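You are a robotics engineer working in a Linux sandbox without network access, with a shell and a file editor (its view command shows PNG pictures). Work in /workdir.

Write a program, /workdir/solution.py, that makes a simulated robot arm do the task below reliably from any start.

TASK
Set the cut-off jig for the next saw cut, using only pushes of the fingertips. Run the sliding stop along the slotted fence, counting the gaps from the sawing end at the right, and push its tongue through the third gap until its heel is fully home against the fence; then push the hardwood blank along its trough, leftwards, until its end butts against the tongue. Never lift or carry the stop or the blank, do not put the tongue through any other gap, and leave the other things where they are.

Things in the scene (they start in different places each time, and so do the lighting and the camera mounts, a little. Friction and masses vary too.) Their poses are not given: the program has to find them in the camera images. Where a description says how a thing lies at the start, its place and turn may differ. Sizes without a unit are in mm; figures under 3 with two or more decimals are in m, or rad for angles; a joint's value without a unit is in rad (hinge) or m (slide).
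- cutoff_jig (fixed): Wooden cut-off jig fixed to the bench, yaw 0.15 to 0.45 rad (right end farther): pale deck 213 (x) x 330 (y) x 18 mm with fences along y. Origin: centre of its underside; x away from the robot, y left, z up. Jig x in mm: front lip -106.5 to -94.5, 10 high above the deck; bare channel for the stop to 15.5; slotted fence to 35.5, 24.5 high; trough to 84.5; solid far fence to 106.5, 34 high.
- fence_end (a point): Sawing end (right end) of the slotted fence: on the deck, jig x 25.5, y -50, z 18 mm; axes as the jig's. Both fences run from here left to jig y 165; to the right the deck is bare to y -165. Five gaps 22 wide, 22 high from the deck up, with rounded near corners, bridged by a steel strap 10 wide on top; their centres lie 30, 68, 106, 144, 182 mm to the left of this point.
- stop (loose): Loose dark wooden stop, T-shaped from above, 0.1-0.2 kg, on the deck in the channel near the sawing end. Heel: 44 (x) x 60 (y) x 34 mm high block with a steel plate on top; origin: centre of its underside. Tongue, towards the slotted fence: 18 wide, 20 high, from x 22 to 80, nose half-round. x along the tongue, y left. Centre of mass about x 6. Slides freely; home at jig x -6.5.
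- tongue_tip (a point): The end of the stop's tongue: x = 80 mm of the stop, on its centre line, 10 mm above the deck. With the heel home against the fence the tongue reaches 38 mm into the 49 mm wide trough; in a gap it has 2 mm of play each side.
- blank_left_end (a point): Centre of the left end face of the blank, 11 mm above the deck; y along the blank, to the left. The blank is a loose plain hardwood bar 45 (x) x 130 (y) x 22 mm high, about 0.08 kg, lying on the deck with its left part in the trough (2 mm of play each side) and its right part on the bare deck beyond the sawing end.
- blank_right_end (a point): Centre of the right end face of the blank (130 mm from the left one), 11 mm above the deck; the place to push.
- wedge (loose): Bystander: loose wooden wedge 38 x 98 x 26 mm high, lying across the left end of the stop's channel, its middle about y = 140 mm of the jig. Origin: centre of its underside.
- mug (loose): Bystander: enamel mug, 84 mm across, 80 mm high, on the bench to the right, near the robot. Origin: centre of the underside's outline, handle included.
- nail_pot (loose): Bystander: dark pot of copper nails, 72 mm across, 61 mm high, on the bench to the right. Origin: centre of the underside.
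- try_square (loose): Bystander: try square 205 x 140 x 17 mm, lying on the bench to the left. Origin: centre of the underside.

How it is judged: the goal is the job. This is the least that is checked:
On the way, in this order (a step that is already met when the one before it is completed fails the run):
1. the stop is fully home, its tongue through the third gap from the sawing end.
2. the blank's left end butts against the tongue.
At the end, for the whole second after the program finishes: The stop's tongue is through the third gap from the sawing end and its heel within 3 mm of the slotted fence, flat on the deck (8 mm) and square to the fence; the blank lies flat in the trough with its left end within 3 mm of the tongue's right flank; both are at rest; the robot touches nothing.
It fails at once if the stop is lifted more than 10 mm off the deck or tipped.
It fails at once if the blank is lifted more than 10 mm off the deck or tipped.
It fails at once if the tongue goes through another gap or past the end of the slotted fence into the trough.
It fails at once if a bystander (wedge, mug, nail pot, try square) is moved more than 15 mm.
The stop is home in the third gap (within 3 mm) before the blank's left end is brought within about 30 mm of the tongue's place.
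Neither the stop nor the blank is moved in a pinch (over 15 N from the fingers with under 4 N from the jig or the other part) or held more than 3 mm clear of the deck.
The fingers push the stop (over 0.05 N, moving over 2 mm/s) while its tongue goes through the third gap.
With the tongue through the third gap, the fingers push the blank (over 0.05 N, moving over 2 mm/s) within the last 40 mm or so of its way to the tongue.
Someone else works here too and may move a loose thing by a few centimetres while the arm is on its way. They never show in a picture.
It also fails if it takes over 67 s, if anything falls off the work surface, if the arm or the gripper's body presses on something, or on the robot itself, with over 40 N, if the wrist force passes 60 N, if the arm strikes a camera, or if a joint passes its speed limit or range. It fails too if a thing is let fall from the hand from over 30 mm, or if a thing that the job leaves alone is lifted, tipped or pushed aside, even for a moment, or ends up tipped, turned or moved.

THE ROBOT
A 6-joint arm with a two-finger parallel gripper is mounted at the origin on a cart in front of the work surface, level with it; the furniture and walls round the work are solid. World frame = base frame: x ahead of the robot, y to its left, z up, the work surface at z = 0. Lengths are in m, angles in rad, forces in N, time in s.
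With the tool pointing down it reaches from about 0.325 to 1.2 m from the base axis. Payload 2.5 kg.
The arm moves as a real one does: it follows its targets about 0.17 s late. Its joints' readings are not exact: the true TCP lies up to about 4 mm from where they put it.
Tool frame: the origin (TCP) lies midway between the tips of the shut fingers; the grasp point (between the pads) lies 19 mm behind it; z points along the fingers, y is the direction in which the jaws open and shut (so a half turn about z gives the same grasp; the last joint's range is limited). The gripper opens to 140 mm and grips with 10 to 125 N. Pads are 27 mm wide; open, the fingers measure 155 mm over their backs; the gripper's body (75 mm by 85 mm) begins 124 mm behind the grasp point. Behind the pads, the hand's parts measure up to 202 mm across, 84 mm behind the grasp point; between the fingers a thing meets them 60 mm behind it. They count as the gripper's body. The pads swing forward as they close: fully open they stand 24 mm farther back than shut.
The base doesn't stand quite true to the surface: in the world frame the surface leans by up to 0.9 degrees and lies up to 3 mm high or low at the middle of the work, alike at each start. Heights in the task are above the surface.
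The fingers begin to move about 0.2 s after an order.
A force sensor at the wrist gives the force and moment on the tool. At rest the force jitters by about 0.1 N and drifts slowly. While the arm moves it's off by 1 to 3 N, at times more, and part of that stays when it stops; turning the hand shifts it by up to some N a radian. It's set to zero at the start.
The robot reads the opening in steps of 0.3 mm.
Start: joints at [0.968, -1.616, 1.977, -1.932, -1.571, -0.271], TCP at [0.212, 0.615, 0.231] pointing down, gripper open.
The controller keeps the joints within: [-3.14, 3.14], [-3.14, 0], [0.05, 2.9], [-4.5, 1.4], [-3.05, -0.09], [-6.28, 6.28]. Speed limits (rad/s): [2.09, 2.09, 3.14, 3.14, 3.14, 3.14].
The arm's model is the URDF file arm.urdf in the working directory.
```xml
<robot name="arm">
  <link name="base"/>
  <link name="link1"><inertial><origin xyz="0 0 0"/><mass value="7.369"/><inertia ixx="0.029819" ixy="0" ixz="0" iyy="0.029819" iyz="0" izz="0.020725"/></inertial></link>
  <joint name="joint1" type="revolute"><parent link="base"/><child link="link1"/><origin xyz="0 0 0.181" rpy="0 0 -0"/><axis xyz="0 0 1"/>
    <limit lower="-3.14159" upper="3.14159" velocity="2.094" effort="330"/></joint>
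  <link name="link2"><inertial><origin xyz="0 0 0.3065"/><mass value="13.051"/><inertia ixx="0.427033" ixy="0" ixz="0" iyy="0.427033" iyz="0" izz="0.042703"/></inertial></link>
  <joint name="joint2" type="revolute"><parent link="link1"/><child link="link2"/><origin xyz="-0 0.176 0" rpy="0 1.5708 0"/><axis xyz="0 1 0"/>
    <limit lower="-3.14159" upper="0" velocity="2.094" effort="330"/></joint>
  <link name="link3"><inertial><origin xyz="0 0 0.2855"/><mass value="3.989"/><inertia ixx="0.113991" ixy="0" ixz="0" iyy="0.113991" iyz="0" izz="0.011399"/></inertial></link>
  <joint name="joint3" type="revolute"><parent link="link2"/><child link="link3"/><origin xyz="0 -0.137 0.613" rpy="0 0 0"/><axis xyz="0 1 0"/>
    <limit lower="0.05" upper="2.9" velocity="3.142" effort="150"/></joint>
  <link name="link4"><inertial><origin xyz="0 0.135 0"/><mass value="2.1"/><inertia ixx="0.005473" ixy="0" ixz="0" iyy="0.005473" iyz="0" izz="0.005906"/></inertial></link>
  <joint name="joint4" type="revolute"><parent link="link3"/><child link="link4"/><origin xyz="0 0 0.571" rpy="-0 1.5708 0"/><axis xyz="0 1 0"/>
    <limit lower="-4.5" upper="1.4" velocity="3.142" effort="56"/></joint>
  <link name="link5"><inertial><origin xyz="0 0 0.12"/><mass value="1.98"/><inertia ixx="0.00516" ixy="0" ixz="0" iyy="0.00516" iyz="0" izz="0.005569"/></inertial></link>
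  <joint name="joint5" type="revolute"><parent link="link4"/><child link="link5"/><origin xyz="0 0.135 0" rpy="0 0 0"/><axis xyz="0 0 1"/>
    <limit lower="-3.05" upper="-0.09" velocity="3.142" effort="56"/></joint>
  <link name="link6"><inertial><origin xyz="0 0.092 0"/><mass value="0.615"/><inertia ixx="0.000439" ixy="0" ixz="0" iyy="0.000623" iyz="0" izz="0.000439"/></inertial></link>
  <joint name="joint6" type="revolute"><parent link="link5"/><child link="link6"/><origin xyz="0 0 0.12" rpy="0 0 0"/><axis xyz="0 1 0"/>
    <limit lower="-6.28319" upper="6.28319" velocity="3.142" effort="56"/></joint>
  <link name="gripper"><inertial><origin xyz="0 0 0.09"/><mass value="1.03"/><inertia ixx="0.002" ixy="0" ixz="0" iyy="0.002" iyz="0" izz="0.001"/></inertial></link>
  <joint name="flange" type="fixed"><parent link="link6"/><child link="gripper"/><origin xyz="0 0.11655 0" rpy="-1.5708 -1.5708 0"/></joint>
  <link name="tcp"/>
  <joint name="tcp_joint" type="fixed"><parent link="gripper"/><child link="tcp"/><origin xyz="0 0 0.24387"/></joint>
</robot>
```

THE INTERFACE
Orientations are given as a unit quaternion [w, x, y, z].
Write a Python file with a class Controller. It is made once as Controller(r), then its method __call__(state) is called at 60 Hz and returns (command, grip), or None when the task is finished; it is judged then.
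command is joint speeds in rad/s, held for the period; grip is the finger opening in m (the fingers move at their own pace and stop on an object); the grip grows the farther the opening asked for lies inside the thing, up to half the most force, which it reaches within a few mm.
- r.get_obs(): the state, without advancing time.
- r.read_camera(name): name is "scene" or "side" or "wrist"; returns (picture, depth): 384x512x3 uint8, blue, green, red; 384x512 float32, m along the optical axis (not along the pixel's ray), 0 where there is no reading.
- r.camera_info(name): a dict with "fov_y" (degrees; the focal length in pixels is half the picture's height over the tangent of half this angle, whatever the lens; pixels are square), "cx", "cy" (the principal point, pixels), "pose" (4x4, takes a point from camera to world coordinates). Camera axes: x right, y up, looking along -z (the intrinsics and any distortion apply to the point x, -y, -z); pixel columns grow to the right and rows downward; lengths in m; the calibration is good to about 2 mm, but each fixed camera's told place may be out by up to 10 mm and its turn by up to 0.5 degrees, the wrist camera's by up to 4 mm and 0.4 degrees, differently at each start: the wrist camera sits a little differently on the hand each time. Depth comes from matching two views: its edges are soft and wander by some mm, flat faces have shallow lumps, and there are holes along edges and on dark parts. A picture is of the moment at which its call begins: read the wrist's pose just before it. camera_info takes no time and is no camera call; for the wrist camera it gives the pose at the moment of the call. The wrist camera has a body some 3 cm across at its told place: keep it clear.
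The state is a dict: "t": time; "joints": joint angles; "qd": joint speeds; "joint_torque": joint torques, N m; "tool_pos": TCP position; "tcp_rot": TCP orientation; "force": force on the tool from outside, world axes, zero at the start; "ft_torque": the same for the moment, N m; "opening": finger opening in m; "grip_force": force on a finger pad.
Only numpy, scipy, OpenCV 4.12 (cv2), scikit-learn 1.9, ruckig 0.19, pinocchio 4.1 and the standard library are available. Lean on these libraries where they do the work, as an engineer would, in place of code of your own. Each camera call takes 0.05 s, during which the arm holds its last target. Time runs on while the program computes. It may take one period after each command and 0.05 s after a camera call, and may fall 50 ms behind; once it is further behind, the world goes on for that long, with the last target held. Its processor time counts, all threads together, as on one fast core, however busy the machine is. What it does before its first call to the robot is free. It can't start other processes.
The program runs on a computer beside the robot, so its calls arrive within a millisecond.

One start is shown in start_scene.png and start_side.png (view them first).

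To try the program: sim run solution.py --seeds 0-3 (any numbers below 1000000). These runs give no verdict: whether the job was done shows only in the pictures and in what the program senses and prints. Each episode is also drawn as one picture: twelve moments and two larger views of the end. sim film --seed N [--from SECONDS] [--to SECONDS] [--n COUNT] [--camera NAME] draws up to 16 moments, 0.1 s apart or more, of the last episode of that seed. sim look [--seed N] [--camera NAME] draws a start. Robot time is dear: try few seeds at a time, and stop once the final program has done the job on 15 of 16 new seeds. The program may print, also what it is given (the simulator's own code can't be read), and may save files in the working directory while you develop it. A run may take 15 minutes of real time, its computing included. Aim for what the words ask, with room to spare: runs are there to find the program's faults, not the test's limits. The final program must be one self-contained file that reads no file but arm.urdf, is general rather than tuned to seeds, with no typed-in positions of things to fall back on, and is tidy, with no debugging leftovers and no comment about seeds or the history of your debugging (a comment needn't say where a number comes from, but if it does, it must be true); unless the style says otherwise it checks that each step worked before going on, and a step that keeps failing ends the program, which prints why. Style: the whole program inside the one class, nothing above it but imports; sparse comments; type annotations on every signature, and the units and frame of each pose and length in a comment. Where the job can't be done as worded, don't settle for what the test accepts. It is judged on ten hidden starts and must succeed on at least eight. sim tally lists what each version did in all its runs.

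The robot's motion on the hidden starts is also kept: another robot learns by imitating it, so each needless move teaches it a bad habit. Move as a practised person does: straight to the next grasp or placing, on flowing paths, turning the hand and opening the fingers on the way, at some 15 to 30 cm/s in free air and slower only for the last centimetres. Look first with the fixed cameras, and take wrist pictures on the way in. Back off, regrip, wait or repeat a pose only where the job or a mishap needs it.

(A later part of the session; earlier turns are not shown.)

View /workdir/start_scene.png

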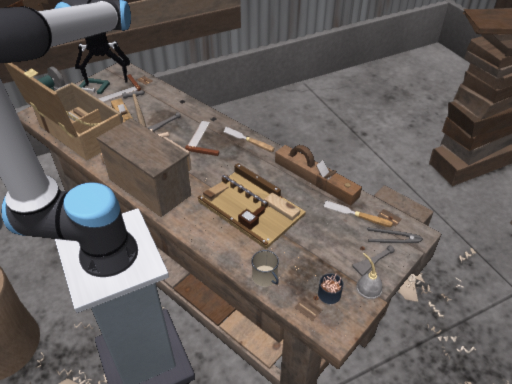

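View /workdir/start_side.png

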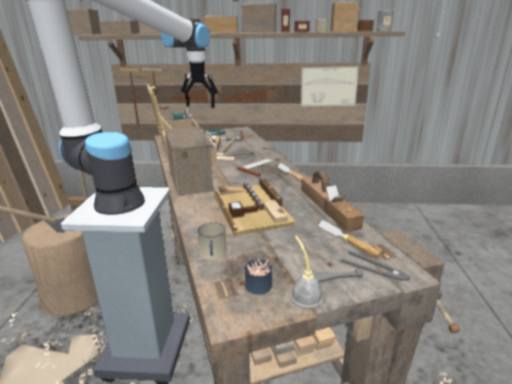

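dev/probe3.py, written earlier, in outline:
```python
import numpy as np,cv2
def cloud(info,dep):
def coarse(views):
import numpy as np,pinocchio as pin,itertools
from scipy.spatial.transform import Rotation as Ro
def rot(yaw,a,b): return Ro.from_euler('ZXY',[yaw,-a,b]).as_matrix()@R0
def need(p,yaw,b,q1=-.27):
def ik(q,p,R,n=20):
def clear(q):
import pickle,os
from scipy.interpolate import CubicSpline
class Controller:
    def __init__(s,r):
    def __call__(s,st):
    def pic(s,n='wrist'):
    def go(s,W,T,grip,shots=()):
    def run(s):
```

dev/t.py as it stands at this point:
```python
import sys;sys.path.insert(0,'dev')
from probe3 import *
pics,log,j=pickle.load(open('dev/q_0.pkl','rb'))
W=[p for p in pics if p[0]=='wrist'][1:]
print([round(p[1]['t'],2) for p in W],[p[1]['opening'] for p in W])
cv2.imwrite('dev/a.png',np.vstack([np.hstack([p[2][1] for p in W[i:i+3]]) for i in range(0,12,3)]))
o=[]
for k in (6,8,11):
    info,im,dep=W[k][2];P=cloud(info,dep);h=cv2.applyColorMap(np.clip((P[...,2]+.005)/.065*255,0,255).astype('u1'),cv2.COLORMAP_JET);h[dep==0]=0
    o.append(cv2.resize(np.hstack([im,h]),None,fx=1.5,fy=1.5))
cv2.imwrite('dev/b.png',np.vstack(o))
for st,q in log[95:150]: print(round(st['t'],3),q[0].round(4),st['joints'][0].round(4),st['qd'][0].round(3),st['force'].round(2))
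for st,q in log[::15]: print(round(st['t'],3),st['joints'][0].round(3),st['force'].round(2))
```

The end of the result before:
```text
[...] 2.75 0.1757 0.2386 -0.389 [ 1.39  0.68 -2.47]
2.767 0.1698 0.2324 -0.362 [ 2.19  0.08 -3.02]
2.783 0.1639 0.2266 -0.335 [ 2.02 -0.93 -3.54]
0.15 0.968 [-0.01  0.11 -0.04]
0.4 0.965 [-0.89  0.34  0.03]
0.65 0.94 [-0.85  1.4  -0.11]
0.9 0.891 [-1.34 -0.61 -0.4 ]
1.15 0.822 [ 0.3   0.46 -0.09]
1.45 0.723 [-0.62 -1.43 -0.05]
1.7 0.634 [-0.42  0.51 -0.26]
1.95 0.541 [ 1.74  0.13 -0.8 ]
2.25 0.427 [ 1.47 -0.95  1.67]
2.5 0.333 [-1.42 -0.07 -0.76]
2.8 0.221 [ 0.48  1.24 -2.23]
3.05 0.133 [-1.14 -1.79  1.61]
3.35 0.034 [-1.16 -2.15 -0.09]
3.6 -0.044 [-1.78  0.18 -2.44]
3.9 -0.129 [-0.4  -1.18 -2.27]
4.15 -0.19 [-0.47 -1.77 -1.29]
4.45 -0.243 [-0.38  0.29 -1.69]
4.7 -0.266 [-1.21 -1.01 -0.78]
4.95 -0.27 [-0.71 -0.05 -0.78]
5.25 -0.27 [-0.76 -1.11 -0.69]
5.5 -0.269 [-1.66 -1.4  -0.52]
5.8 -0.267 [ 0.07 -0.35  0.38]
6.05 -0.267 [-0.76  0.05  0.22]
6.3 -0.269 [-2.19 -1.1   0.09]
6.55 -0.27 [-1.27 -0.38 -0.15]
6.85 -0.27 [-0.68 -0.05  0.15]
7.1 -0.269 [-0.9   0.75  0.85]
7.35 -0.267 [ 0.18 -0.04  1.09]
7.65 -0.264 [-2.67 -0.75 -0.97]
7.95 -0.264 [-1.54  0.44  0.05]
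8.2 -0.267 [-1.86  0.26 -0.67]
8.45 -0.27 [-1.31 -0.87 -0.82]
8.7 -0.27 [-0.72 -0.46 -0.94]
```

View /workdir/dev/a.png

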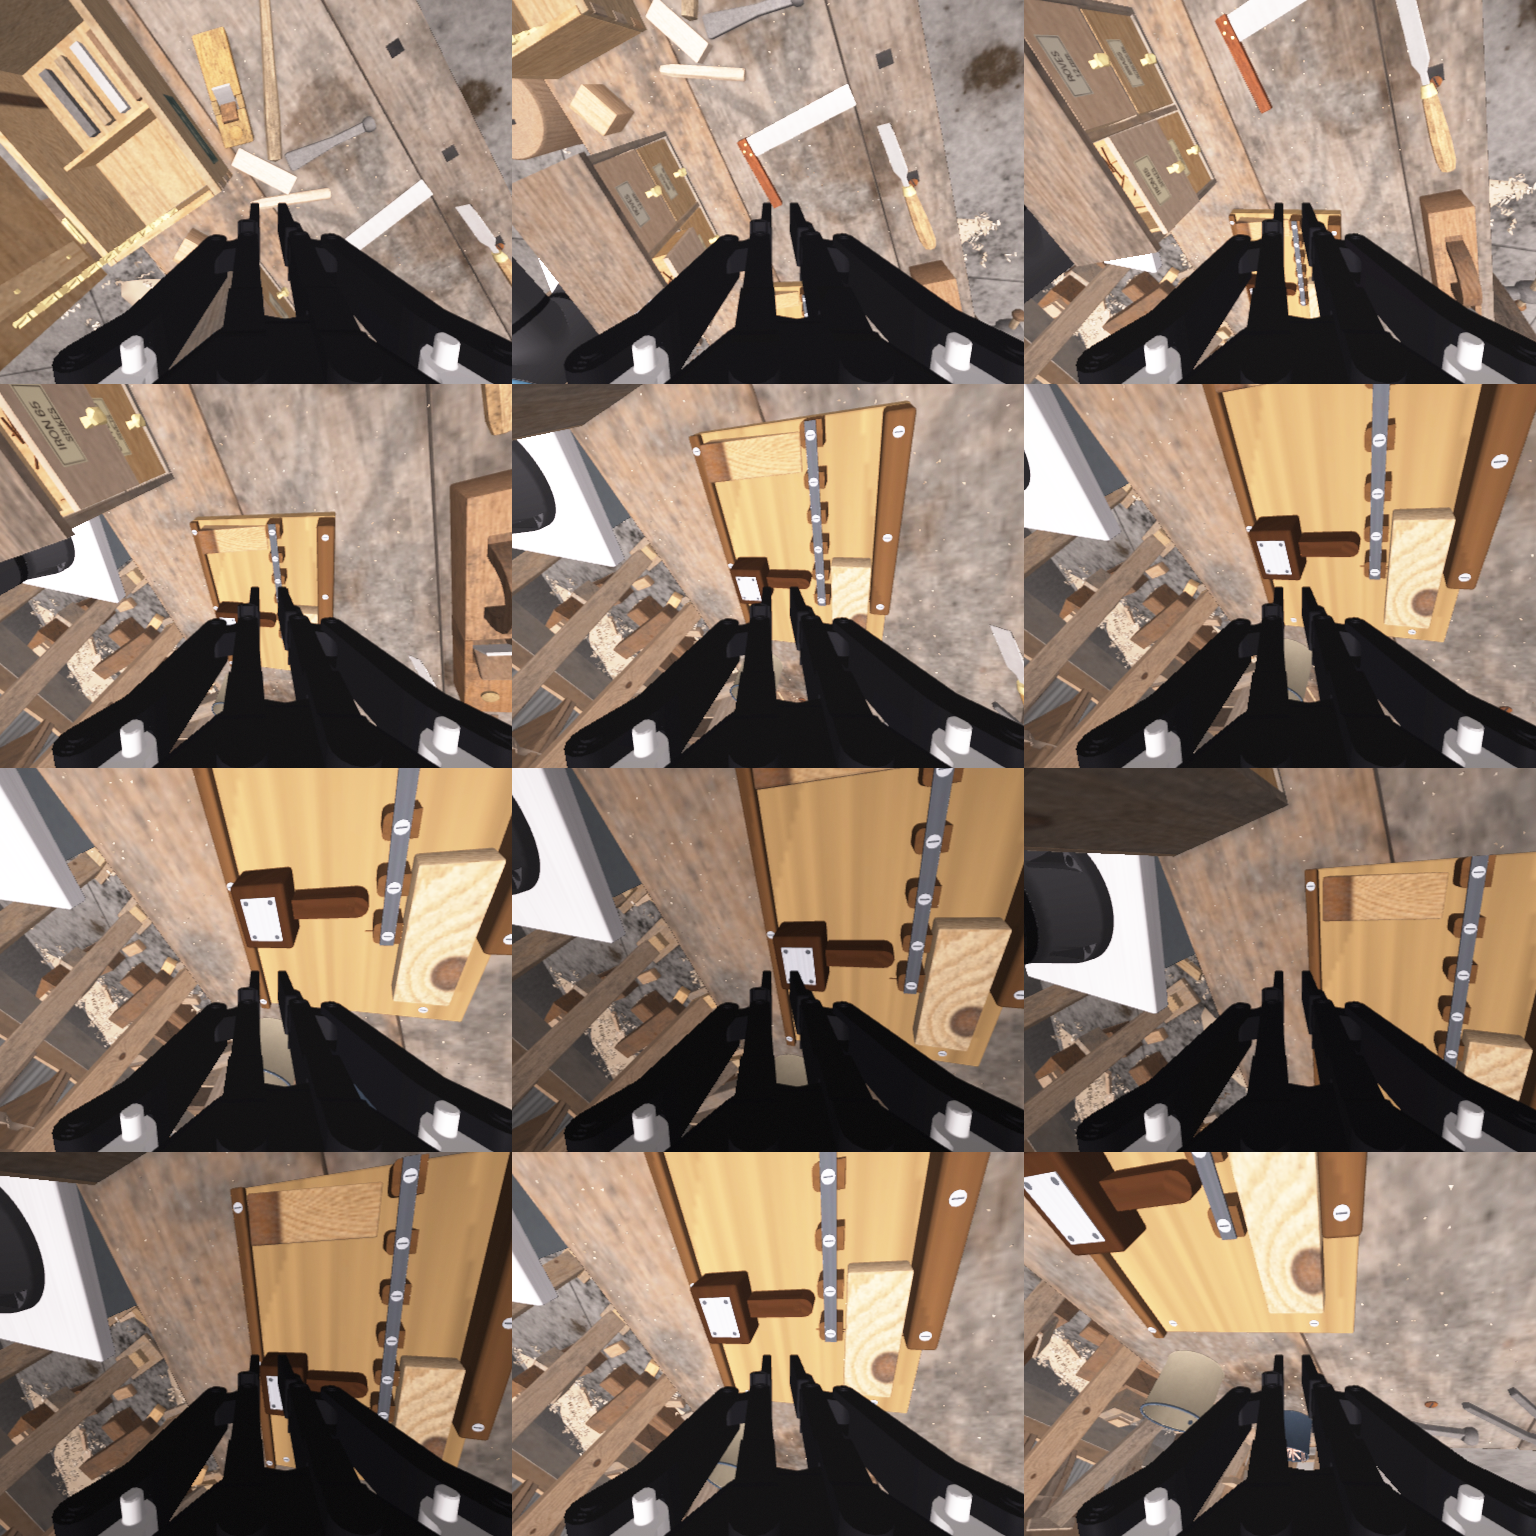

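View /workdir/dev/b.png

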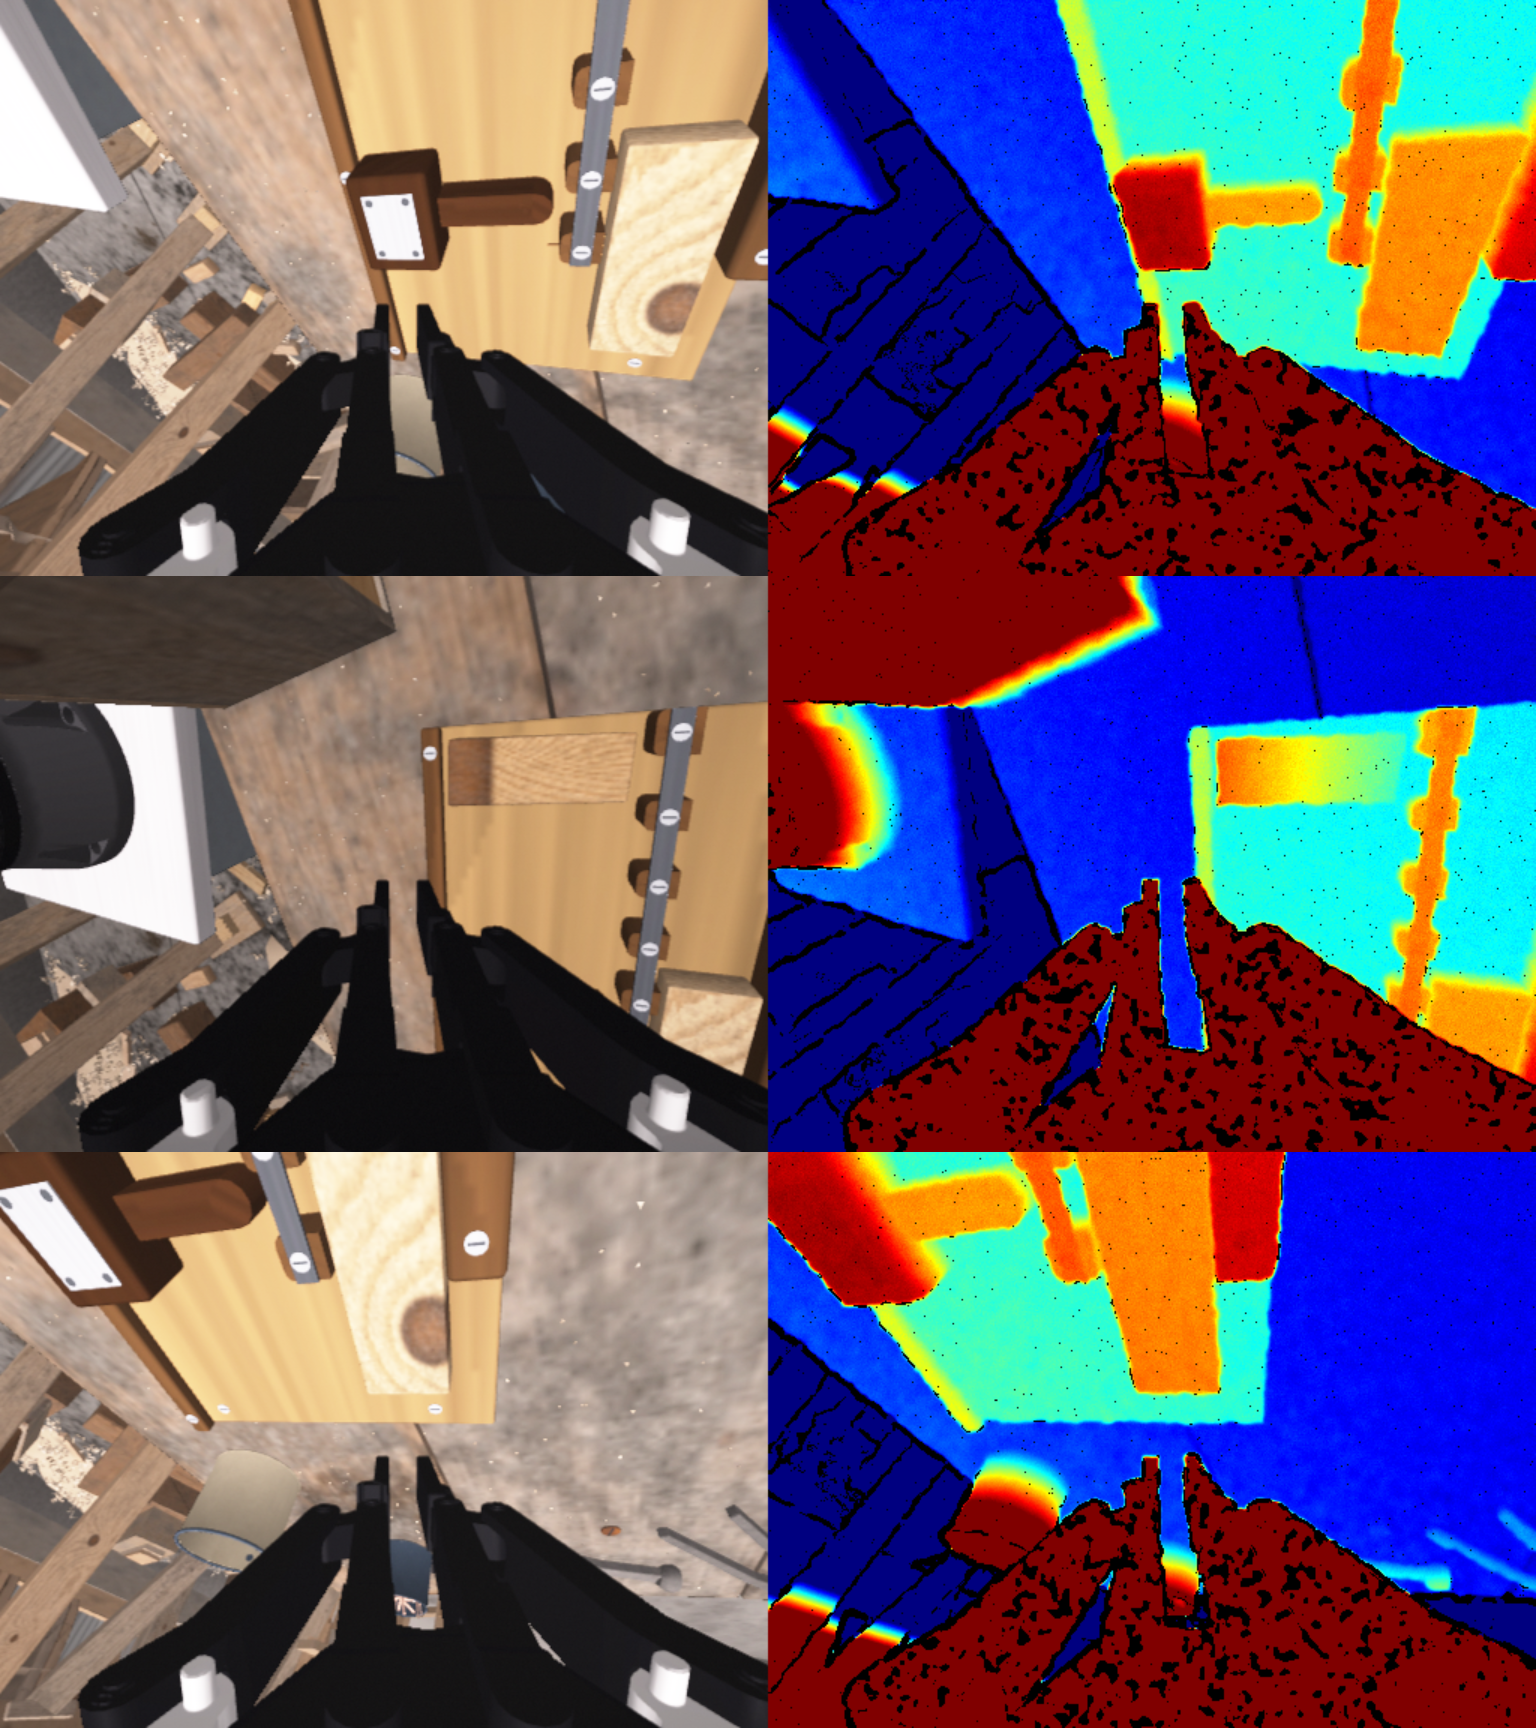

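```bash
cd /workdir; cat > dev/t.py <<'E'
import sys;sys.path.insert(0,'dev')
from probe3 import *
T=[]
for k in range(12):
    D=pickle.load(open(f'dev/p_{k}.pkl','rb'));st=D['st'];info,im,dep=D['wrist']
    M=np.eye(4);M[:3,:3]=Ro.from_quat(st['tcp_rot'],scalar_first=True).as_matrix();M[:3,3]=st['tool_pos']
    C=np.linalg.inv(M)@info['pose'];f=192/np.tan(np.radians(info['fov_y'])/2)
    print(C[:3,3].round(4),Ro.from_matrix(C[:3,:3]).as_euler('xyz').round(4),round(f,1),round(info['cx'],1),round(info['cy'],1))
    if k<6:
      big=cv2.resize(im,None,fx=5,fy=5,interpolation=cv2.INTER_NEAREST)
      for s in(-1,1):
        for x in(-.0135,.0135):
          for y in(.07,.0775):
            for z in(-.024,-.089):
              c=(np.array([x,s*y,z])-C[:3,3])@C[:3,:3];u=info['cx']+f*c[0]/-c[2];v=info['cy']-f*c[1]/-c[2]
              cv2.circle(big,(int(u*5+2.5),int(v*5+2.5)),3,(0,0,255) if x>0 else (0,255,0),-1)
      T.append(np.hstack([big[950:1400,600:1000],big[950:1400,1750:2150]]))
cv2.imwrite('dev/a.png',np.vstack([np.hstack(T[i:i+2]) for i in(0,2,4)]))
E
python3 dev/t.py
```

View /workdir/dev/a.png

```text
[ 0.0664 -0.0088 -0.2241] [2.9385e+00 1.0000e-04 1.5711e+00] 264.7 259.0 190.7
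[ 0.0664 -0.0088 -0.2241] [2.9384e+00 1.0000e-04 1.5711e+00] 264.7 259.0 190.7
[ 0.0664 -0.0088 -0.2241] [2.9385e+00 1.0000e-04 1.5711e+00] 264.7 259.0 190.7
[ 0.0664 -0.0088 -0.2241] [2.9384e+00 1.0000e-04 1.5711e+00] 264.7 259.0 190.7
[ 0.0664 -0.0088 -0.2241] [2.9385e+00 1.0000e-04 1.5711e+00] 264.7 259.0 190.7
[ 0.0664 -0.0088 -0.2241] [2.9384e+00 1.0000e-04 1.5711e+00] 264.7 259.0 190.7
[ 0.0664 -0.0088 -0.2241] [2.9384e+00 1.0000e-04 1.5711e+00] 264.7 259.0 190.7
[ 0.0664 -0.0088 -0.2241] [2.9384e+00 1.0000e-04 1.5711e+00] 264.7 259.0 190.7
[ 0.0664 -0.0088 -0.2241] [2.9384e+00 1.0000e-04 1.5711e+00] 264.7 259.0 190.7
[ 0.0664 -0.0088 -0.2241] [2.9385e+00 1.0000e-04 1.5711e+00] 264.7 259.0 190.7
[ 0.0664 -0.0088 -0.2241] [2.9385e+00 1.0000e-04 1.5711e+00] 264.7 259.0 190.7
[ 0.0664 -0.0088 -0.2241] [2.9384e+00 1.0000e-04 1.5711e+00] 264.7 259.0 190.7
```

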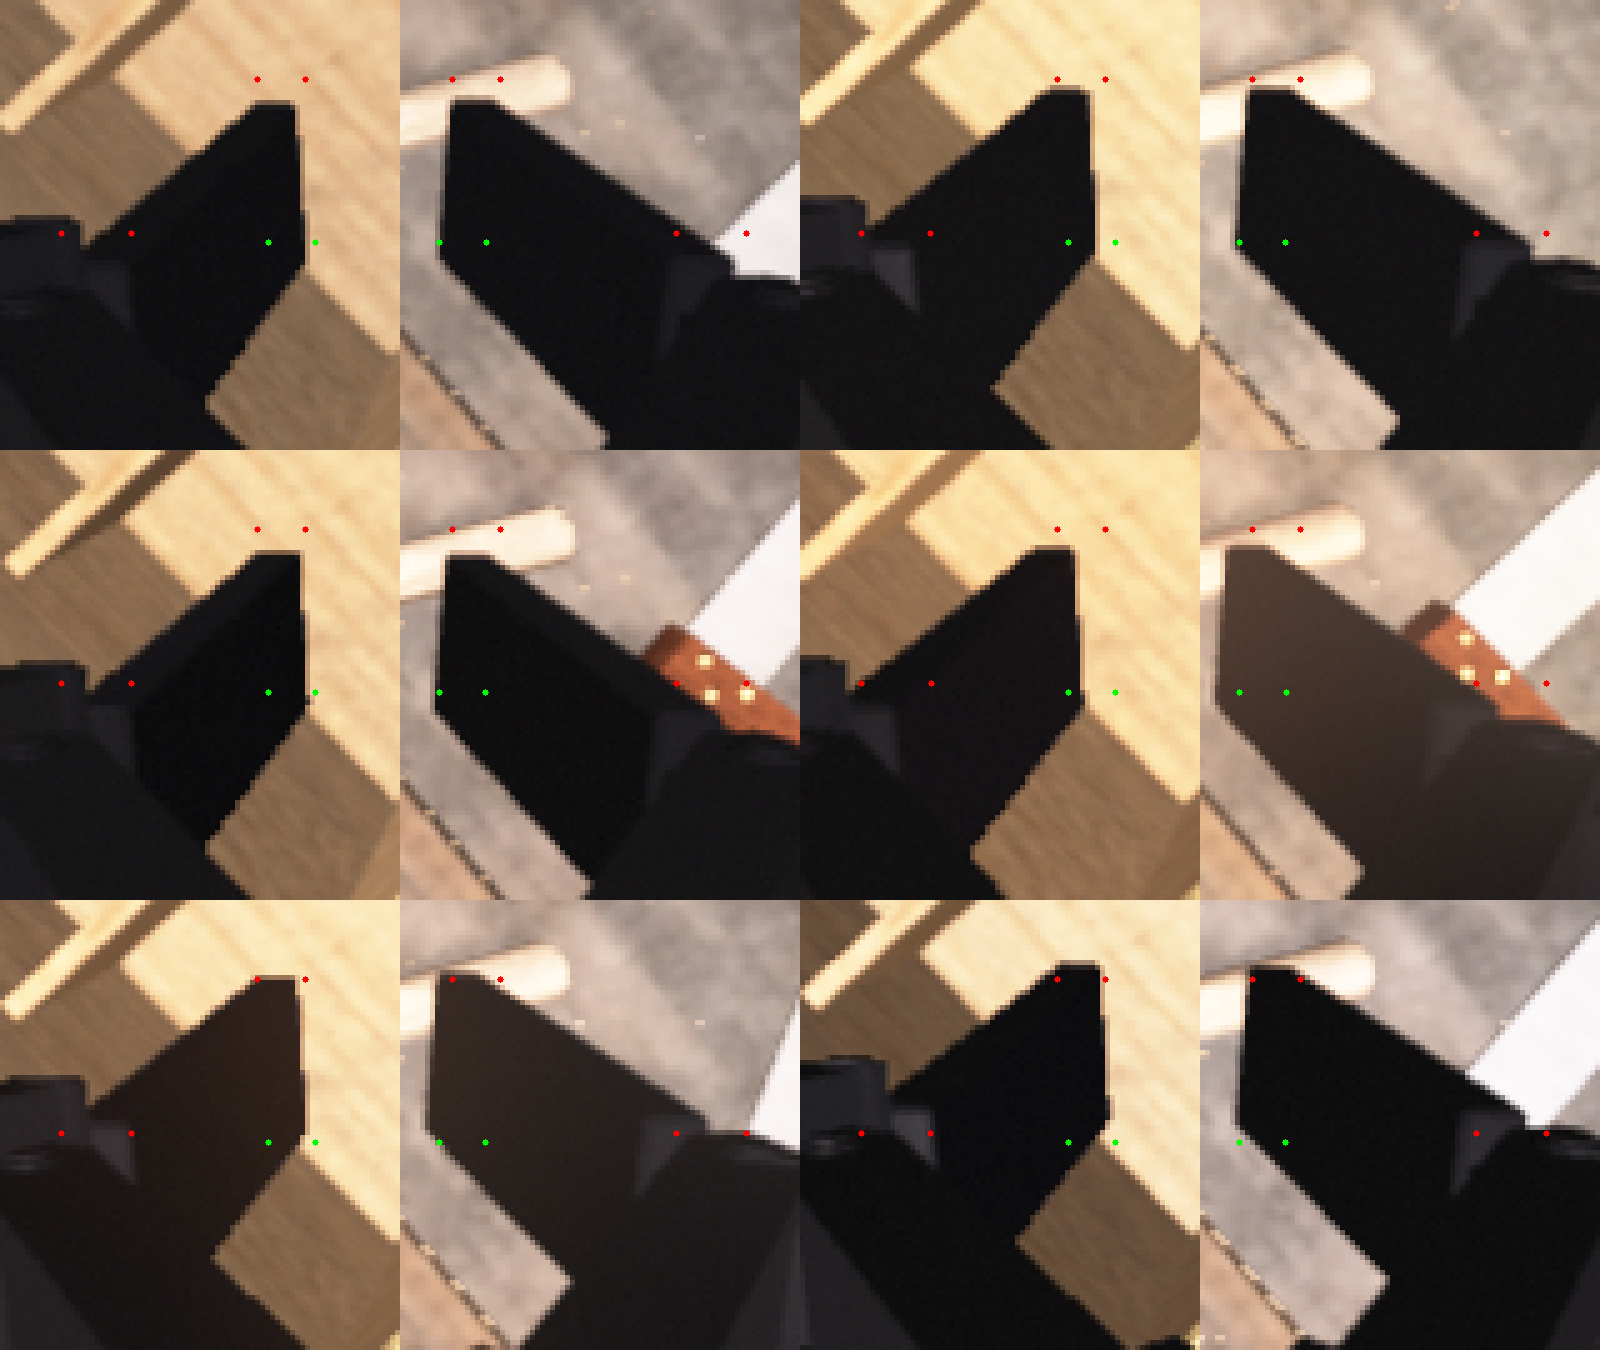

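```bash
cd /workdir; cat > dev/per.py <<'E'
import cv2, numpy as np, pinocchio as pin
from scipy.spatial.transform import Rotation
class P:
    CELL=.002
    JIG=[(-.1065,.1065,-.165,.165,-.018,0.),(-.1065,-.0945,-.165,.165,0.,.010),(.0845,.1065,-.05,.165,0.,.034),(.0205,.0305,-.05,.165,.022,.0245)]+\
        [(.0155,.0355,a,b,0.,.022) for a,b in zip([-.05,-.009,.029,.067,.105,.143],[-.031,.007,.045,.083,.121,.165])]
    STOP=[(.022,.080,-.009,.009,0.,.020),(-.022,.022,-.030,.030,0.,.034),(-.014,.014,-.021,.021,.035,.035)]
    BLANK=[(-.0225,.0225,-.065,.065,0.,.022)]
    @staticmethod
    def planar(x,y,yaw,z=0.):
        return pin.SE3(pin.rpy.rpyToMatrix(0.,0.,float(yaw)),np.array([x,y,z],float))
    @staticmethod
    def apply(T,p): return p@T.rotation.T+T.translation
    def outline(s,boxes,step):
        rows=[]
        for x0,x1,y0,y1,z0,z1 in boxes:
            along=lambda a,b:np.linspace(a+.004,b-.004,max(2,int((b-a-.008)/min(step,(b-a)/6))))
            for x,n in((x0,-1),(x1,1)): rows+=[(x,y,z0,z1,n,0) for y in along(y0,y1)]
            for y,n in((y0,-1),(y1,1)): rows+=[(x,y,z0,z1,0,n) for x in along(x0,x1)]
        return np.array(rows)
    def view(s,info,im,dep,stride=2):
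        f=im.shape[0]/2/np.tan(np.radians(info['fov_y'])/2)
        v,u=np.mgrid[:im.shape[0]:stride,:im.shape[1]:stride];d=dep[::stride,::stride];ok=d>0
        pts=np.stack([(u-info['cx'])/f*d,(v-info['cy'])/f*d,d],-1)[ok]
        return dict(f=f,c=np.array([info['cx'],info['cy']]),cam=pin.SE3(info['pose']@np.diag([1.,-1,-1,1])),image=im.astype('f4'),far=cv2.dilate(dep,np.ones((3,3))),points=pts,colours=im[::stride,::stride][ok])
    def fit(s,view,pose,pts,tan,free,reaches,dbg=None):
        count=0
        for reach in reaches:
            M=view['cam'].inverse()*pose;p=s.apply(M,pts);z=np.maximum(p[:,2:],.01);ray=p[:,:2]/z
            uv=view['c']+view['f']*ray;t=tan@M.rotation.T;t=t[:,:2]-ray*t[:,2:]
            n=t[:,::-1]*[1,-1]/np.linalg.norm(t,axis=1,keepdims=True)
            ok=((uv>reach+2)&(uv<np.array(view['far'].shape[::-1])-reach-3)).all(1)
            col,row=np.round(uv[ok]).astype(int).T;ok[ok]=view['far'][row,col]>p[ok,2]-.008
            if ok.sum()<12: return pose,0
            uv,n,ray,z=uv[ok],n[ok],ray[ok],z[ok]
            k=np.arange(-reach-1,reach+1.1,.5)
            line=(uv[:,None]+k[:,None]*n[:,None]).astype('f4')
            prof=cv2.remap(view['image'],line,None,cv2.INTER_LINEAR)
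            g=np.linalg.norm(prof[:,2:]-prof[:,:-2],axis=2);k=k[1:-1]
            i=(g*np.exp(-.5*(k/reach)**2))[:,1:-1].argmax(1)+1
            near=np.arange(len(k))-i[:,None];w=g**2*(abs(near)<=2)+1e-9
            off=(w*k).sum(1)/w.sum(1);strength=np.minimum(g[np.arange(len(i)),i]/30,1)**2
            lin=(view['f']/z*np.c_[n,-(n*ray).sum(1)])@M.rotation
            J=np.c_[lin,np.cross(pts[ok],lin)][:,free]
            prior=np.diag(1/np.array([.003]*3+[.03]*3)[free]**2);d=np.zeros(len(free))
            for scale in(reach,reach/2,reach/4+.2):
                w=strength/(1+((off-J@d)/scale)**2)**2
                d=np.linalg.solve(J.T*w@J+prior,J.T*w@off)
            tw=np.zeros(6);tw[free]=d;pose=pose*pin.exp6(tw)
            good=(abs(off-J@d)<1)&(strength>.2);count=good.sum()
        if dbg is not None: dbg.append((uv+n*(J@d)[:,None],uv+n*off[:,None],good))
        return pose,count/ok.sum()
    def fit_outline(s,view,pose,o,free,reaches,dbg=None):
        eye=(pose.inverse()*view['cam']).translation
        facing=((eye[:2]-o[:,:2])*o[:,4:]).sum(1)>0
        return s.fit(view,pose,np.c_[o[:,:2],np.where(facing,o[:,2],o[:,3])],np.c_[-o[:,5],o[:,4],0*o[:,4]],free,reaches,dbg)
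    def calibrate(s,view,tool,opening,dbg=None):
        pts=[];tan=[];h=opening/2
        for side in(-1,1):
            for u in np.linspace(.2,.8,8):
                pts+=[(.0135,side*(h+.0075*u),-.024),(.027*u-.0135,side*h,-.024),(.0135,side*(h+.0075),-.024-.04*u),(-.0135,side*h,-.024-.04*u)]
                tan+=[(0,1,0),(1,0,0),(0,0,1),(0,0,1)]
        seen,q=s.fit(view,tool,np.array(pts),np.array(tan,float),[0,1,2],(10,6,3,2),dbg)
        return seen.inverse()*view['cam'],q
    def raster(s,p,vals,lo,shape,cell):
        ij=np.floor((p[:,:2]-lo)/cell).astype(int);ok=((ij>=0)&(ij<shape)).all(1);k=ij[ok]@[shape[1],1]
        n=np.bincount(k,minlength=shape[0]*shape[1]).reshape(shape)
        return (np.bincount(k,vals[ok],n.size).reshape(shape)/np.maximum(n,1)).astype('f4'),(n>0).astype('f4')
    def templates(s,boxes,half,yaws,ground,margin):
        a,b=np.mgrid[-half[0]:half[0]+1,-half[1]:half[1]+1]*s.CELL;out=[]
        for yaw in yaws:
            x=a*np.cos(yaw)+b*np.sin(yaw);y=b*np.cos(yaw)-a*np.sin(yaw);T=np.full(x.shape,ground);W=np.zeros(x.shape)
            for x0,x1,y0,y1,_,z1 in boxes:
                d=np.maximum(np.maximum(x0-x,x-x1),np.maximum(y0-y,y-y1))
                T=np.maximum(T,ground+(z1-ground)*np.clip(.5-d/s.CELL,0,1));W[d<margin]=1
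            T=T/.012
            out.append((yaw,np.stack([W*(1-T*T),2*W*T,-W],-1).astype('f4')))
        return out
    def search(s,p,tpl,lo,hi):
        half=np.array(tpl[0][1].shape[:2])/2;lo=np.array(lo);shape=(np.round((hi-lo)/s.CELL)+2*half).astype(int)
        H,M=s.raster(p,np.clip(p[:,2],-.02,.036)/.012,lo-half*s.CELL,shape,s.CELL)
        img=np.stack([M,M*H,M*H*H],-1);best=(-np.inf,)
        for yaw,T in tpl:
            _,sc,_,(j,i)=cv2.minMaxLoc(cv2.matchTemplate(img,T,cv2.TM_CCORR))
            best=max(best,(sc,lo[0]+i*s.CELL,lo[1]+j*s.CELL,yaw))
        return s.planar(*best[1:]),best[0]
    def level(s,view,jig):
        p=s.apply(jig.inverse()*view['cam'],view['points'])
        p=p[(abs(p[:,0])<.09)&(abs(p[:,1])<.15)&(abs(p[:,2])<.015)]
        if len(p)<300: return jig
        A=np.c_[np.ones(len(p)),p[:,:2]];c=np.array([np.median(p[:,2]),0,0])
        for tol in(.004,.002,.0012):
            m=abs(A@c-p[:,2])<tol;c=np.linalg.solve(A[m].T@A[m]+np.diag([1e-6,.02,.02]),A[m].T@p[m,2])
        return jig*pin.exp6(np.array([0,0,c[0],c[2],-c[1],0]))
E
cat > dev/t.py <<'E'
import sys,pickle,time;sys.path.insert(0,'dev')
from per import *
cv2.setNumThreads(1);np.set_printoptions(suppress=True,linewidth=200)
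s=P();tool=lambda st:pin.SE3(Rotation.from_quat(st['tcp_rot'],scalar_first=True).as_matrix(),st['tool_pos'])
for k in range(12):
    D=pickle.load(open(f'dev/p_{k}.pkl','rb'));v=s.view(*D['wrist']);T=tool(D['st'])
    m,q=s.calibrate(v,T,D['st']['opening']);print(((m.translation-(T.inverse()*v['cam']).translation)*1e3).round(1),q)
pics,log,j=pickle.load(open('dev/q_0.pkl','rb'))
W=[p for p in pics if p[0]=='wrist'];mount,q=s.calibrate(s.view(*W[0][2]),tool(W[0][1]),W[0][1]['opening'])
jig=s.planar(*j,.018)
tj=s.templates(s.JIG,(64,92),np.arange(-.09,.1,.03),-.018,.012);ts=s.templates(s.STOP[:2],(44,24),np.arange(-.3,.31,.05),0.,.004);tb=s.templates(s.BLANK,(16,38),np.arange(-.1,.11,.05),0.,.002)
oj=s.outline(s.JIG,.008);os_=s.outline(s.STOP,.003);ob=s.outline(s.BLANK,.004)
f=lambda T:np.r_[T.translation*1e3,pin.rpy.matrixToRpy(T.rotation)*1e3].round(1)
ims=[]
for n,(_,st,pic) in enumerate(W[4:]):
    t=time.process_time();v=s.view(*pic);v['cam']=tool(st)*mount;dbg=[]
    h=s.apply(mount,v['points']);v['points']=v['points'][(h[:,0]>.02)|(h[:,2]>.003)]
    def pts():
        p=s.apply(jig.inverse()*v['cam'],v['points']);return p[(p[:,2]<.045)&(p[:,2]>-.03)]
    jig=s.level(v,jig)
    if n<2:
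        d,sc=s.search(pts(),tj,(-.03,-.03),np.array((.03,.03)));jig=s.level(v,jig*d);print('search',f(d),sc,time.process_time()-t)
    jig,q=s.fit_outline(v,jig,oj,[0,1,5],(4,2,2),dbg);p=pts();t1=time.process_time()-t
    j6,_=s.fit_outline(v,jig,oj,[0,1,2,3,4,5],(2,2,2))
    a,sa=s.search(p,ts,(-.08,-.13),np.array((0,.11)));A,qa=s.fit_outline(v,jig*a,os_,[0,1,5],(4,2,2),dbg)
    b,sb=s.search(p,tb,(.05,-.16),np.array((.07,.03)));B,qb=s.fit_outline(v,jig*b,ob,[0,1,5],(4,2,2),dbg)
    print(round(st['t'],2),f(jig),round(q,2),f(jig.inverse()*j6),round(t1,3),round(time.process_time()-t,3));i=[0,1,5]
    print('    ',f(a)[i],round(sa),f(jig.inverse()*A)[i],round(qa,2),'|',f(b)[i],round(sb),f(jig.inverse()*B)[i],round(qb,2))
    im=cv2.resize(pic[1],None,fx=3,fy=3,interpolation=cv2.INTER_CUBIC)
    for m,e,g in dbg:
        for a,b,c in zip(m,e,g): cv2.circle(im,tuple((a*3+1.5).astype(int)),2,(0,200,0) if c else (0,0,255),-1)
    ims.append(im[:800,500:1400])
cv2.imwrite('dev/a.png',np.vstack([np.hstack([ims[1],ims[3]]),np.hstack([ims[5],ims[7]])]))
E
OMP_NUM_THREADS=1 python3 dev/t.py
```

View /workdir/dev/a.png

```text
[2.8 1.  2.1] 0.7115384615384616
[0.6 1.9 3.1] 0.7090909090909091
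[3.7 1.  0.7] 0.864406779661017
[2.2 4.7 2. ] 0.7580645161290323
[-0.3  1.8 -1.6] 0.7540983606557377
[-2.2  0.7 -0.1] 0.8181818181818182
[1.1 2.8 2.5] 0.7457627118644068
[1.4 0.8 4.5] 0.7169811320754716
[1.8 2.8 2.3] 0.7307692307692307
[ 0.5 -0.   2.2] 0.9137931034482759
[ 2.9  4.6 -0.7] 0.7666666666666667
[ 4.   0.  -0.4] 0.9
search [  2. -10.   0.   0.  -0.  30.] 1913.3369140625 0.04379208800000001
3.18 [505.1 -73.9  19.6  -9.   10.1 154.8] 0.87 [-0.2 -0.3 -1.4  5.  -1.  -0.6] 0.047 0.095
     [-64. -18.   0.] 62 [-67.5 -20.1  35.9] 0.94 | [ 68. -52. 100.] 23 [ 68. -52. 100.] 0
search [ 0.  0.  0.  0. -0.  0.] 2582.041015625 0.03444379100000006
3.68 [504.5 -73.6  19.1  -9.2  12.3 151.8] 0.82 [ 0.1 -0.3 -1.6  1.6 -6.2  0.5] 0.037 0.088
     [-68. -18.   0.] 316 [-67.8 -20.   24.9] 0.84 | [ 58. -52. -50.] 456 [ 60.7 -53.5  -5.4] 0.87
4.18 [504.4 -73.   18.4  -8.   12.3 148.2] 0.71 [-0.  -1.3 -2.5 -2.8  5.2  4.3] 0.009 0.06
     [-68. -20.  50.] 644 [-68.5 -20.5  22.5] 0.78 | [ 60. -52.   0.] 1070 [ 59.9 -53.9  -6.9] 0.64
5.07 [504.6 -72.9  18.2  -8.8  12.6 144.3] 0.69 [ 0.1 -1.3 -2.1 -1.4  6.7  7.9] 0.009 0.059
     [-68. -20.   0.] 810 [-69.  -21.3  35.5] 0.67 | [ 60. -52.   0.] 904 [ 59.6 -53.7  -3.7] 0.58
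5.73 [504.4 -73.2  18.1  -8.2  13.3 151.8] 0.6 [ 0.3 -0.8 -2.  -0.6  4.   0.8] 0.009 0.061
     [-68. -20.   0.] 677 [-68.4 -20.6  34.1] 0.76 | [ 60. -52.   0.] 567 [ 59.3 -53.7  -9.3] 0.61
6.72 [504.5 -73.3  18.   -7.1  13.5 156.7] 0.79 [ 0.  -0.2 -0.3 -4.2  2.2 -1.2] 0.008 0.059
     [-78.  -4. -50.] 23 [-77.2  -7.9 -47.3] 0 | [ 60. -54.   0.] 13 [ 59.  -53.7 -10.8] 1.0
7.4 [504.3 -73.7  18.2  -8.4  14.4 152.3] 0.65 [ 0.2 -0.1 -1.8 -7.  10.9 -1. ] 0.009 0.058
     [-68. -18.   0.] 273 [-68.7 -20.2  27.7] 0.76 | [ 50. -66. 100.] 219 [ 49.5 -64.1  82.9] 0.18
7.8 [504.6 -73.   18.3  -8.7  13.6 148.1] 0.65 [-0.2 -0.9 -2.3 -2.5  4.3  3.9] 0.01 0.061
     [-68. -20.   0.] 766 [-68.2 -20.6  32.7] 0.63 | [ 60. -52.   0.] 1104 [ 59.9 -53.6  -4.9] 0.59
8.78 [504.8 -71.5  18.8  -6.7  11.3 146.3] 0.7 [-0.2 -1.5 -1.3  1.9  1.2  2. ] 0.008 0.059
     [-68. -20.   0.] 767 [-67.9 -19.8  -3.4] 0.64 | [ 60. -70.   0.] 1135 [ 60.6 -75.1 -18.7] 0.75
```

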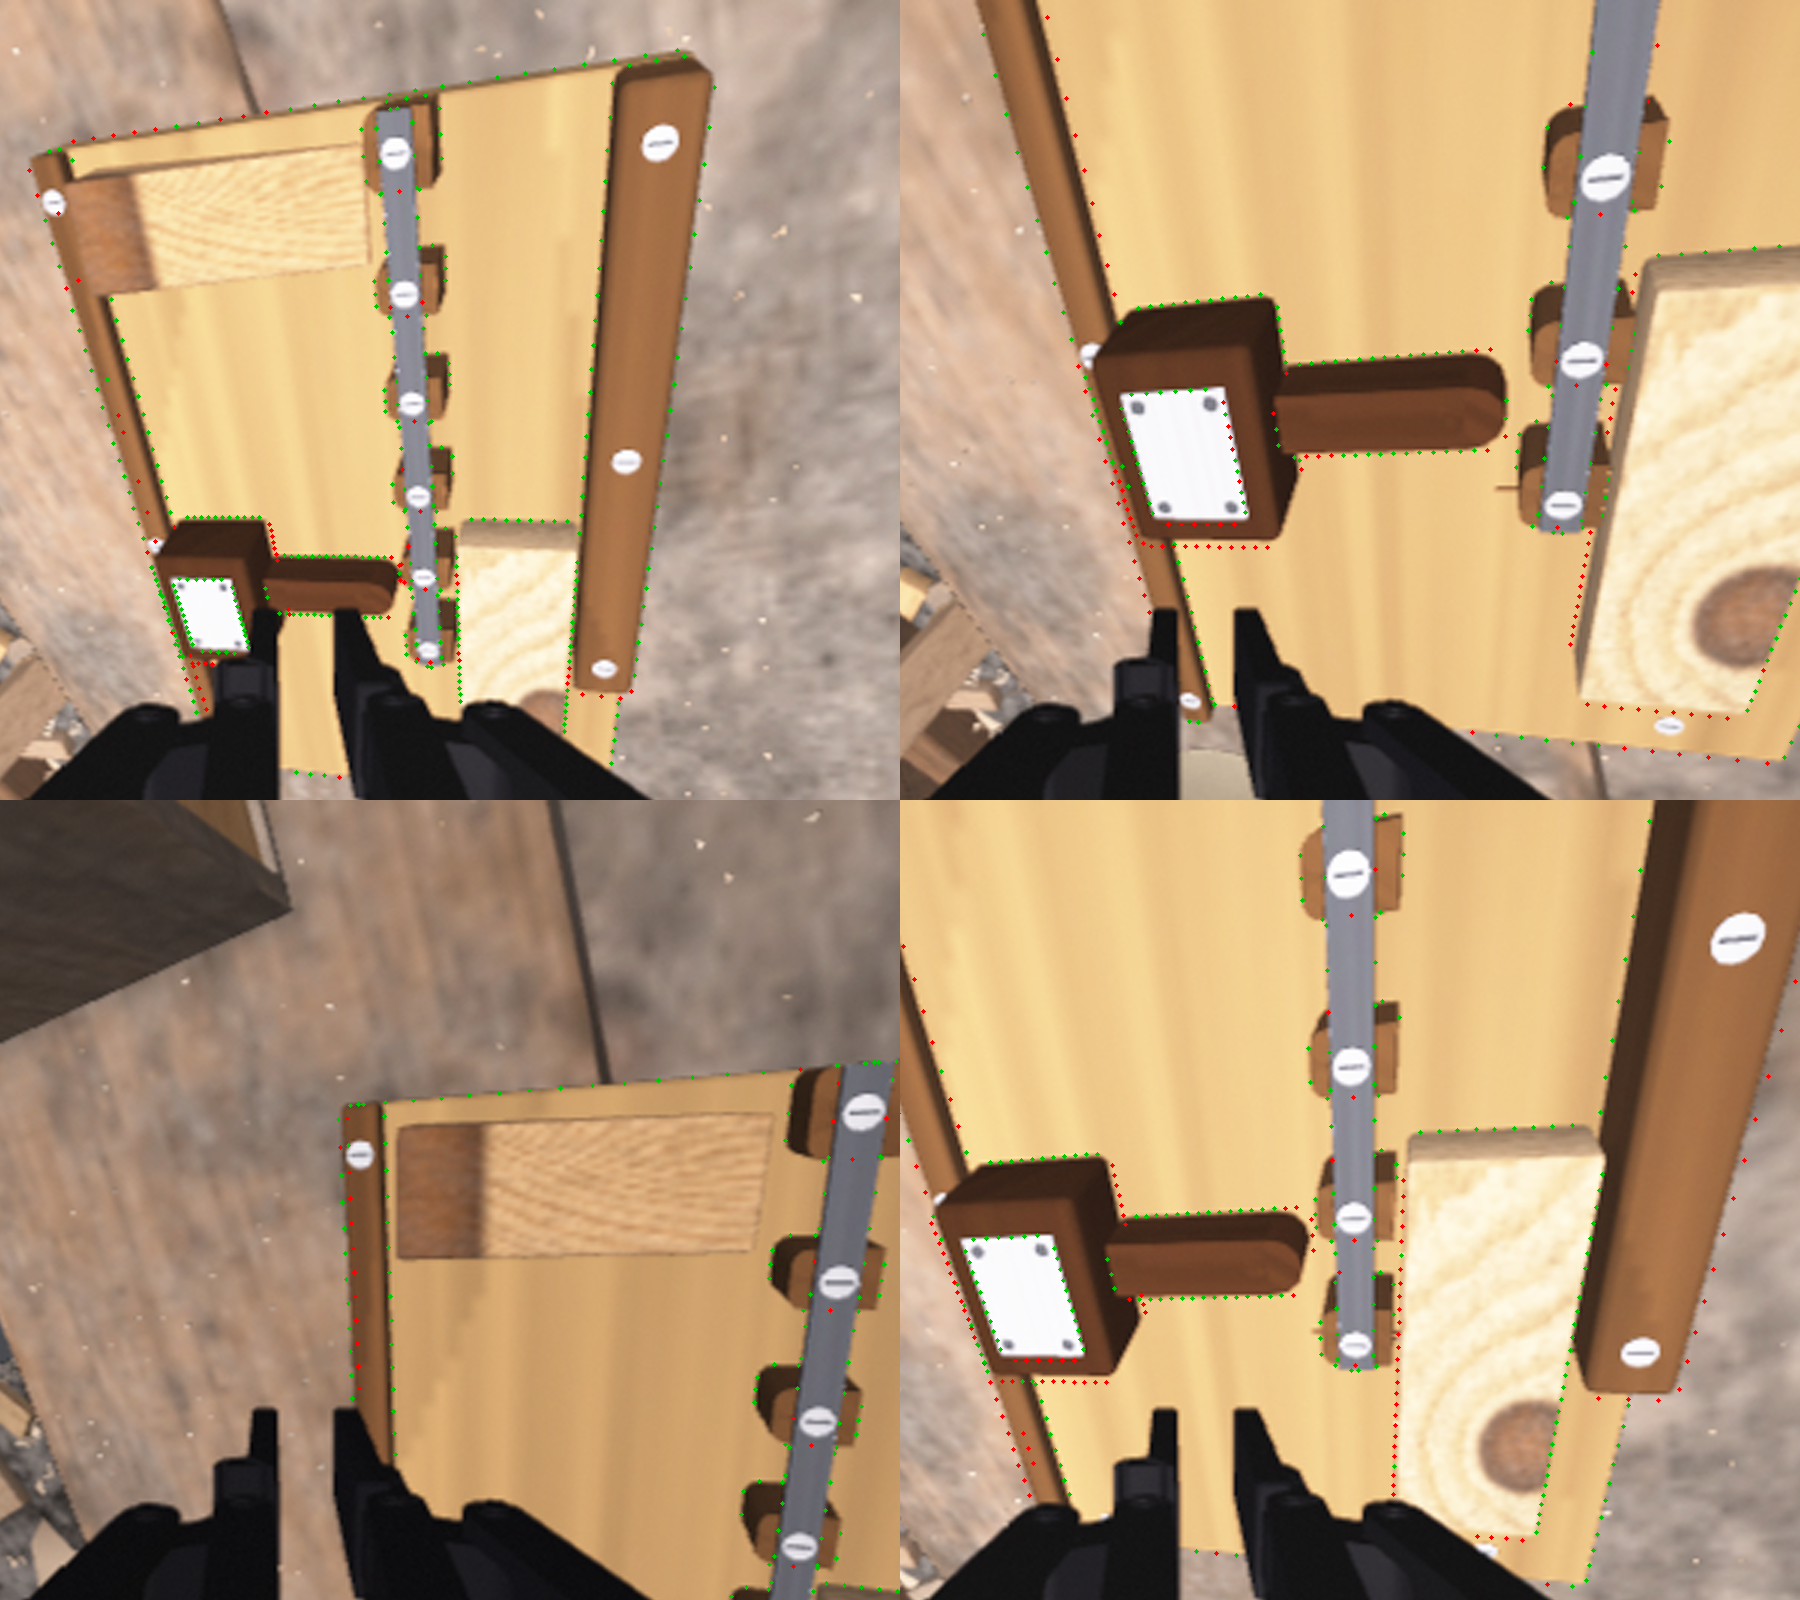

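```bash
cd /workdir; cat > dev/t2.py <<'E'
import sys,pickle,time;sys.path.insert(0,'dev')
from per import *
from scipy.optimize import least_squares
np.set_printoptions(suppress=True,linewidth=200)
s=P();tool=lambda st:pin.SE3(Rotation.from_quat(st['tcp_rot'],scalar_first=True).as_matrix(),st['tool_pos'])
pics,log,j=pickle.load(open('dev/q_0.pkl','rb'))
W=[p for p in pics if p[0]=='wrist'];mount,q=s.calibrate(s.view(*W[0][2]),tool(W[0][1]),W[0][1]['opening'])
jig=pin.SE3(pin.rpy.rpyToMatrix(-.0085,.0125,.15),np.array([.5045,-.0732,.0183]))
obs=[];ids=[];cams=[]
for n,(_,st,pic) in enumerate(W[4:]):
    info,im,dep=pic;v=s.view(*pic);cam=jig.inverse()*tool(st)*mount;cams.append(cam)
    b=im[...,0].astype(float);m=((b>.72*b.max())&(im[...,2]<b+18)).astype('u1');m=cv2.morphologyEx(m,cv2.MORPH_CLOSE,np.ones((3,3)))
    N,L,S,C=cv2.connectedComponentsWithStats(m)
    for k in range(1,N):
        if not 12<S[k,4]<400 or S[k,0]==0 or S[k,1]==0 or S[k,0]+S[k,2]>=512: continue
        dd=dep[(L==k)&(dep>0)]
        if not len(dd):continue
        d=np.median(dd);p=cam.act(np.r_[(C[k]-v['c'])/v['f'],1]*d)
        if abs(p[0])>.11 or abs(p[1])>.17 or p[2]<-.005 or (-.1<p[0]<-.03 and -.06<p[1]<.02) or .035<p[0]<.085 and p[2]>.01: continue
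        i=next((i for i,q in enumerate(ids) if np.linalg.norm(q-p)<.008),None)
        if i is None: ids.append(p);i=len(ids)-1
        obs.append((n,i,*C[k],d))
obs=np.array(obs);print(len(obs));ids=np.array(ids)
def res(x,free,out=False):
    g=x[:10]*free;X=ids+x[10:].reshape(-1,3);r=[];dz=[]
    for n,i,u,w,d in obs:
        p=(cams[int(n)]*pin.exp6(g[4:])).actInv(X[int(i)]);a=p[:2]/p[2];a=a*(1+g[1]*(a@a))
        r+=list(v['c']+g[2:4]*100+v['f']*(1+g[0])*a-[u,w]);dz.append((p[2],d-p[2]))
    return np.array(dz) if out else np.r_[r,x*.01]
for free in([0,0,0,0]+[1]*6,[1,0,0,0]+[1]*6,[0,1,0,0]+[1]*6,[1,1,0,0]+[1]*6):
    r=least_squares(res,np.zeros(10+ids.size),args=(np.array(free),),loss='soft_l1',f_scale=.3)
    print(free,r.cost,r.x[:10].round(4),np.median(abs(r.fun[:2*len(obs)])),'depth err',np.percentile(res(r.x,np.array(free),True)[:,1],[25,50,75]))
    X=(ids+r.x[10:].reshape(-1,3))*1e3;X=X[abs(X[:,0]-25)<6];print(X[np.argsort(X[:,1])].round(1).T)
E
OMP_NUM_THREADS=1 python3 dev/t2.py
```

```text
73
[0, 0, 0, 0, 1, 1, 1, 1, 1, 1] 0.9040542169092259 [ 0.      0.      0.      0.     -0.0007 -0.001  -0.0021  0.0046  0.0018 -0.0021] 0.05376445009000008 depth err [-0.00092289 -0.00043017  0.00000493]
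[[ 26.1  26.4  25.9  25.8  25.6  25.3  25.2]
 [-37.3  -5.2   2.1  39.9  78.  116.  157. ]
 [ 25.3 172.2  25.5  25.4  25.7  25.9  25.8]]
[1, 0, 0, 0, 1, 1, 1, 1, 1, 1] 0.8962915949871106 [-0.0012  0.      0.      0.     -0.0007 -0.0009 -0.0017  0.0046  0.0017 -0.0019] 0.051826970767749 depth err [-0.00074228 -0.00023576  0.00022556]
[[ 26.1  26.3  25.9  25.8  25.5  25.3  25.2]
 [-37.6  -5.2   1.8  39.7  77.8 115.8 156.8]
 [ 25.3 172.2  25.4  25.3  25.7  25.9  25.7]]
[0, 1, 0, 0, 1, 1, 1, 1, 1, 1] 0.8915996877356825 [ 0.      0.002  -0.      0.     -0.0018 -0.0013 -0.002   0.0047  0.0016 -0.0025] 0.05601058122324076 depth err [-0.0011277  -0.00064764 -0.00026769]
[[ 25.   25.4  24.7  24.6  24.4  24.1  24. ]
 [-37.1  -5.3   2.4  40.2  78.3 116.3 157.3]
 [ 25.1 171.9  25.4  25.3  25.6  25.9  25.6]]
[1, 1, 0, 0, 1, 1, 1, 1, 1, 1] 0.8879897246539947 [-0.0009  0.0017 -0.      0.     -0.0016 -0.0012 -0.0018  0.0047  0.0016 -0.0023] 0.05160375309816345 depth err [-0.00096304 -0.00047064 -0.00006731]
[[ 25.1  25.5  24.9  24.8  24.5  24.3  24.1]
 [-37.3  -5.3   2.2  40.   78.1 116.1 157.1]
 [ 25.2 172.   25.3  25.2  25.6  25.8  25.6]]
```

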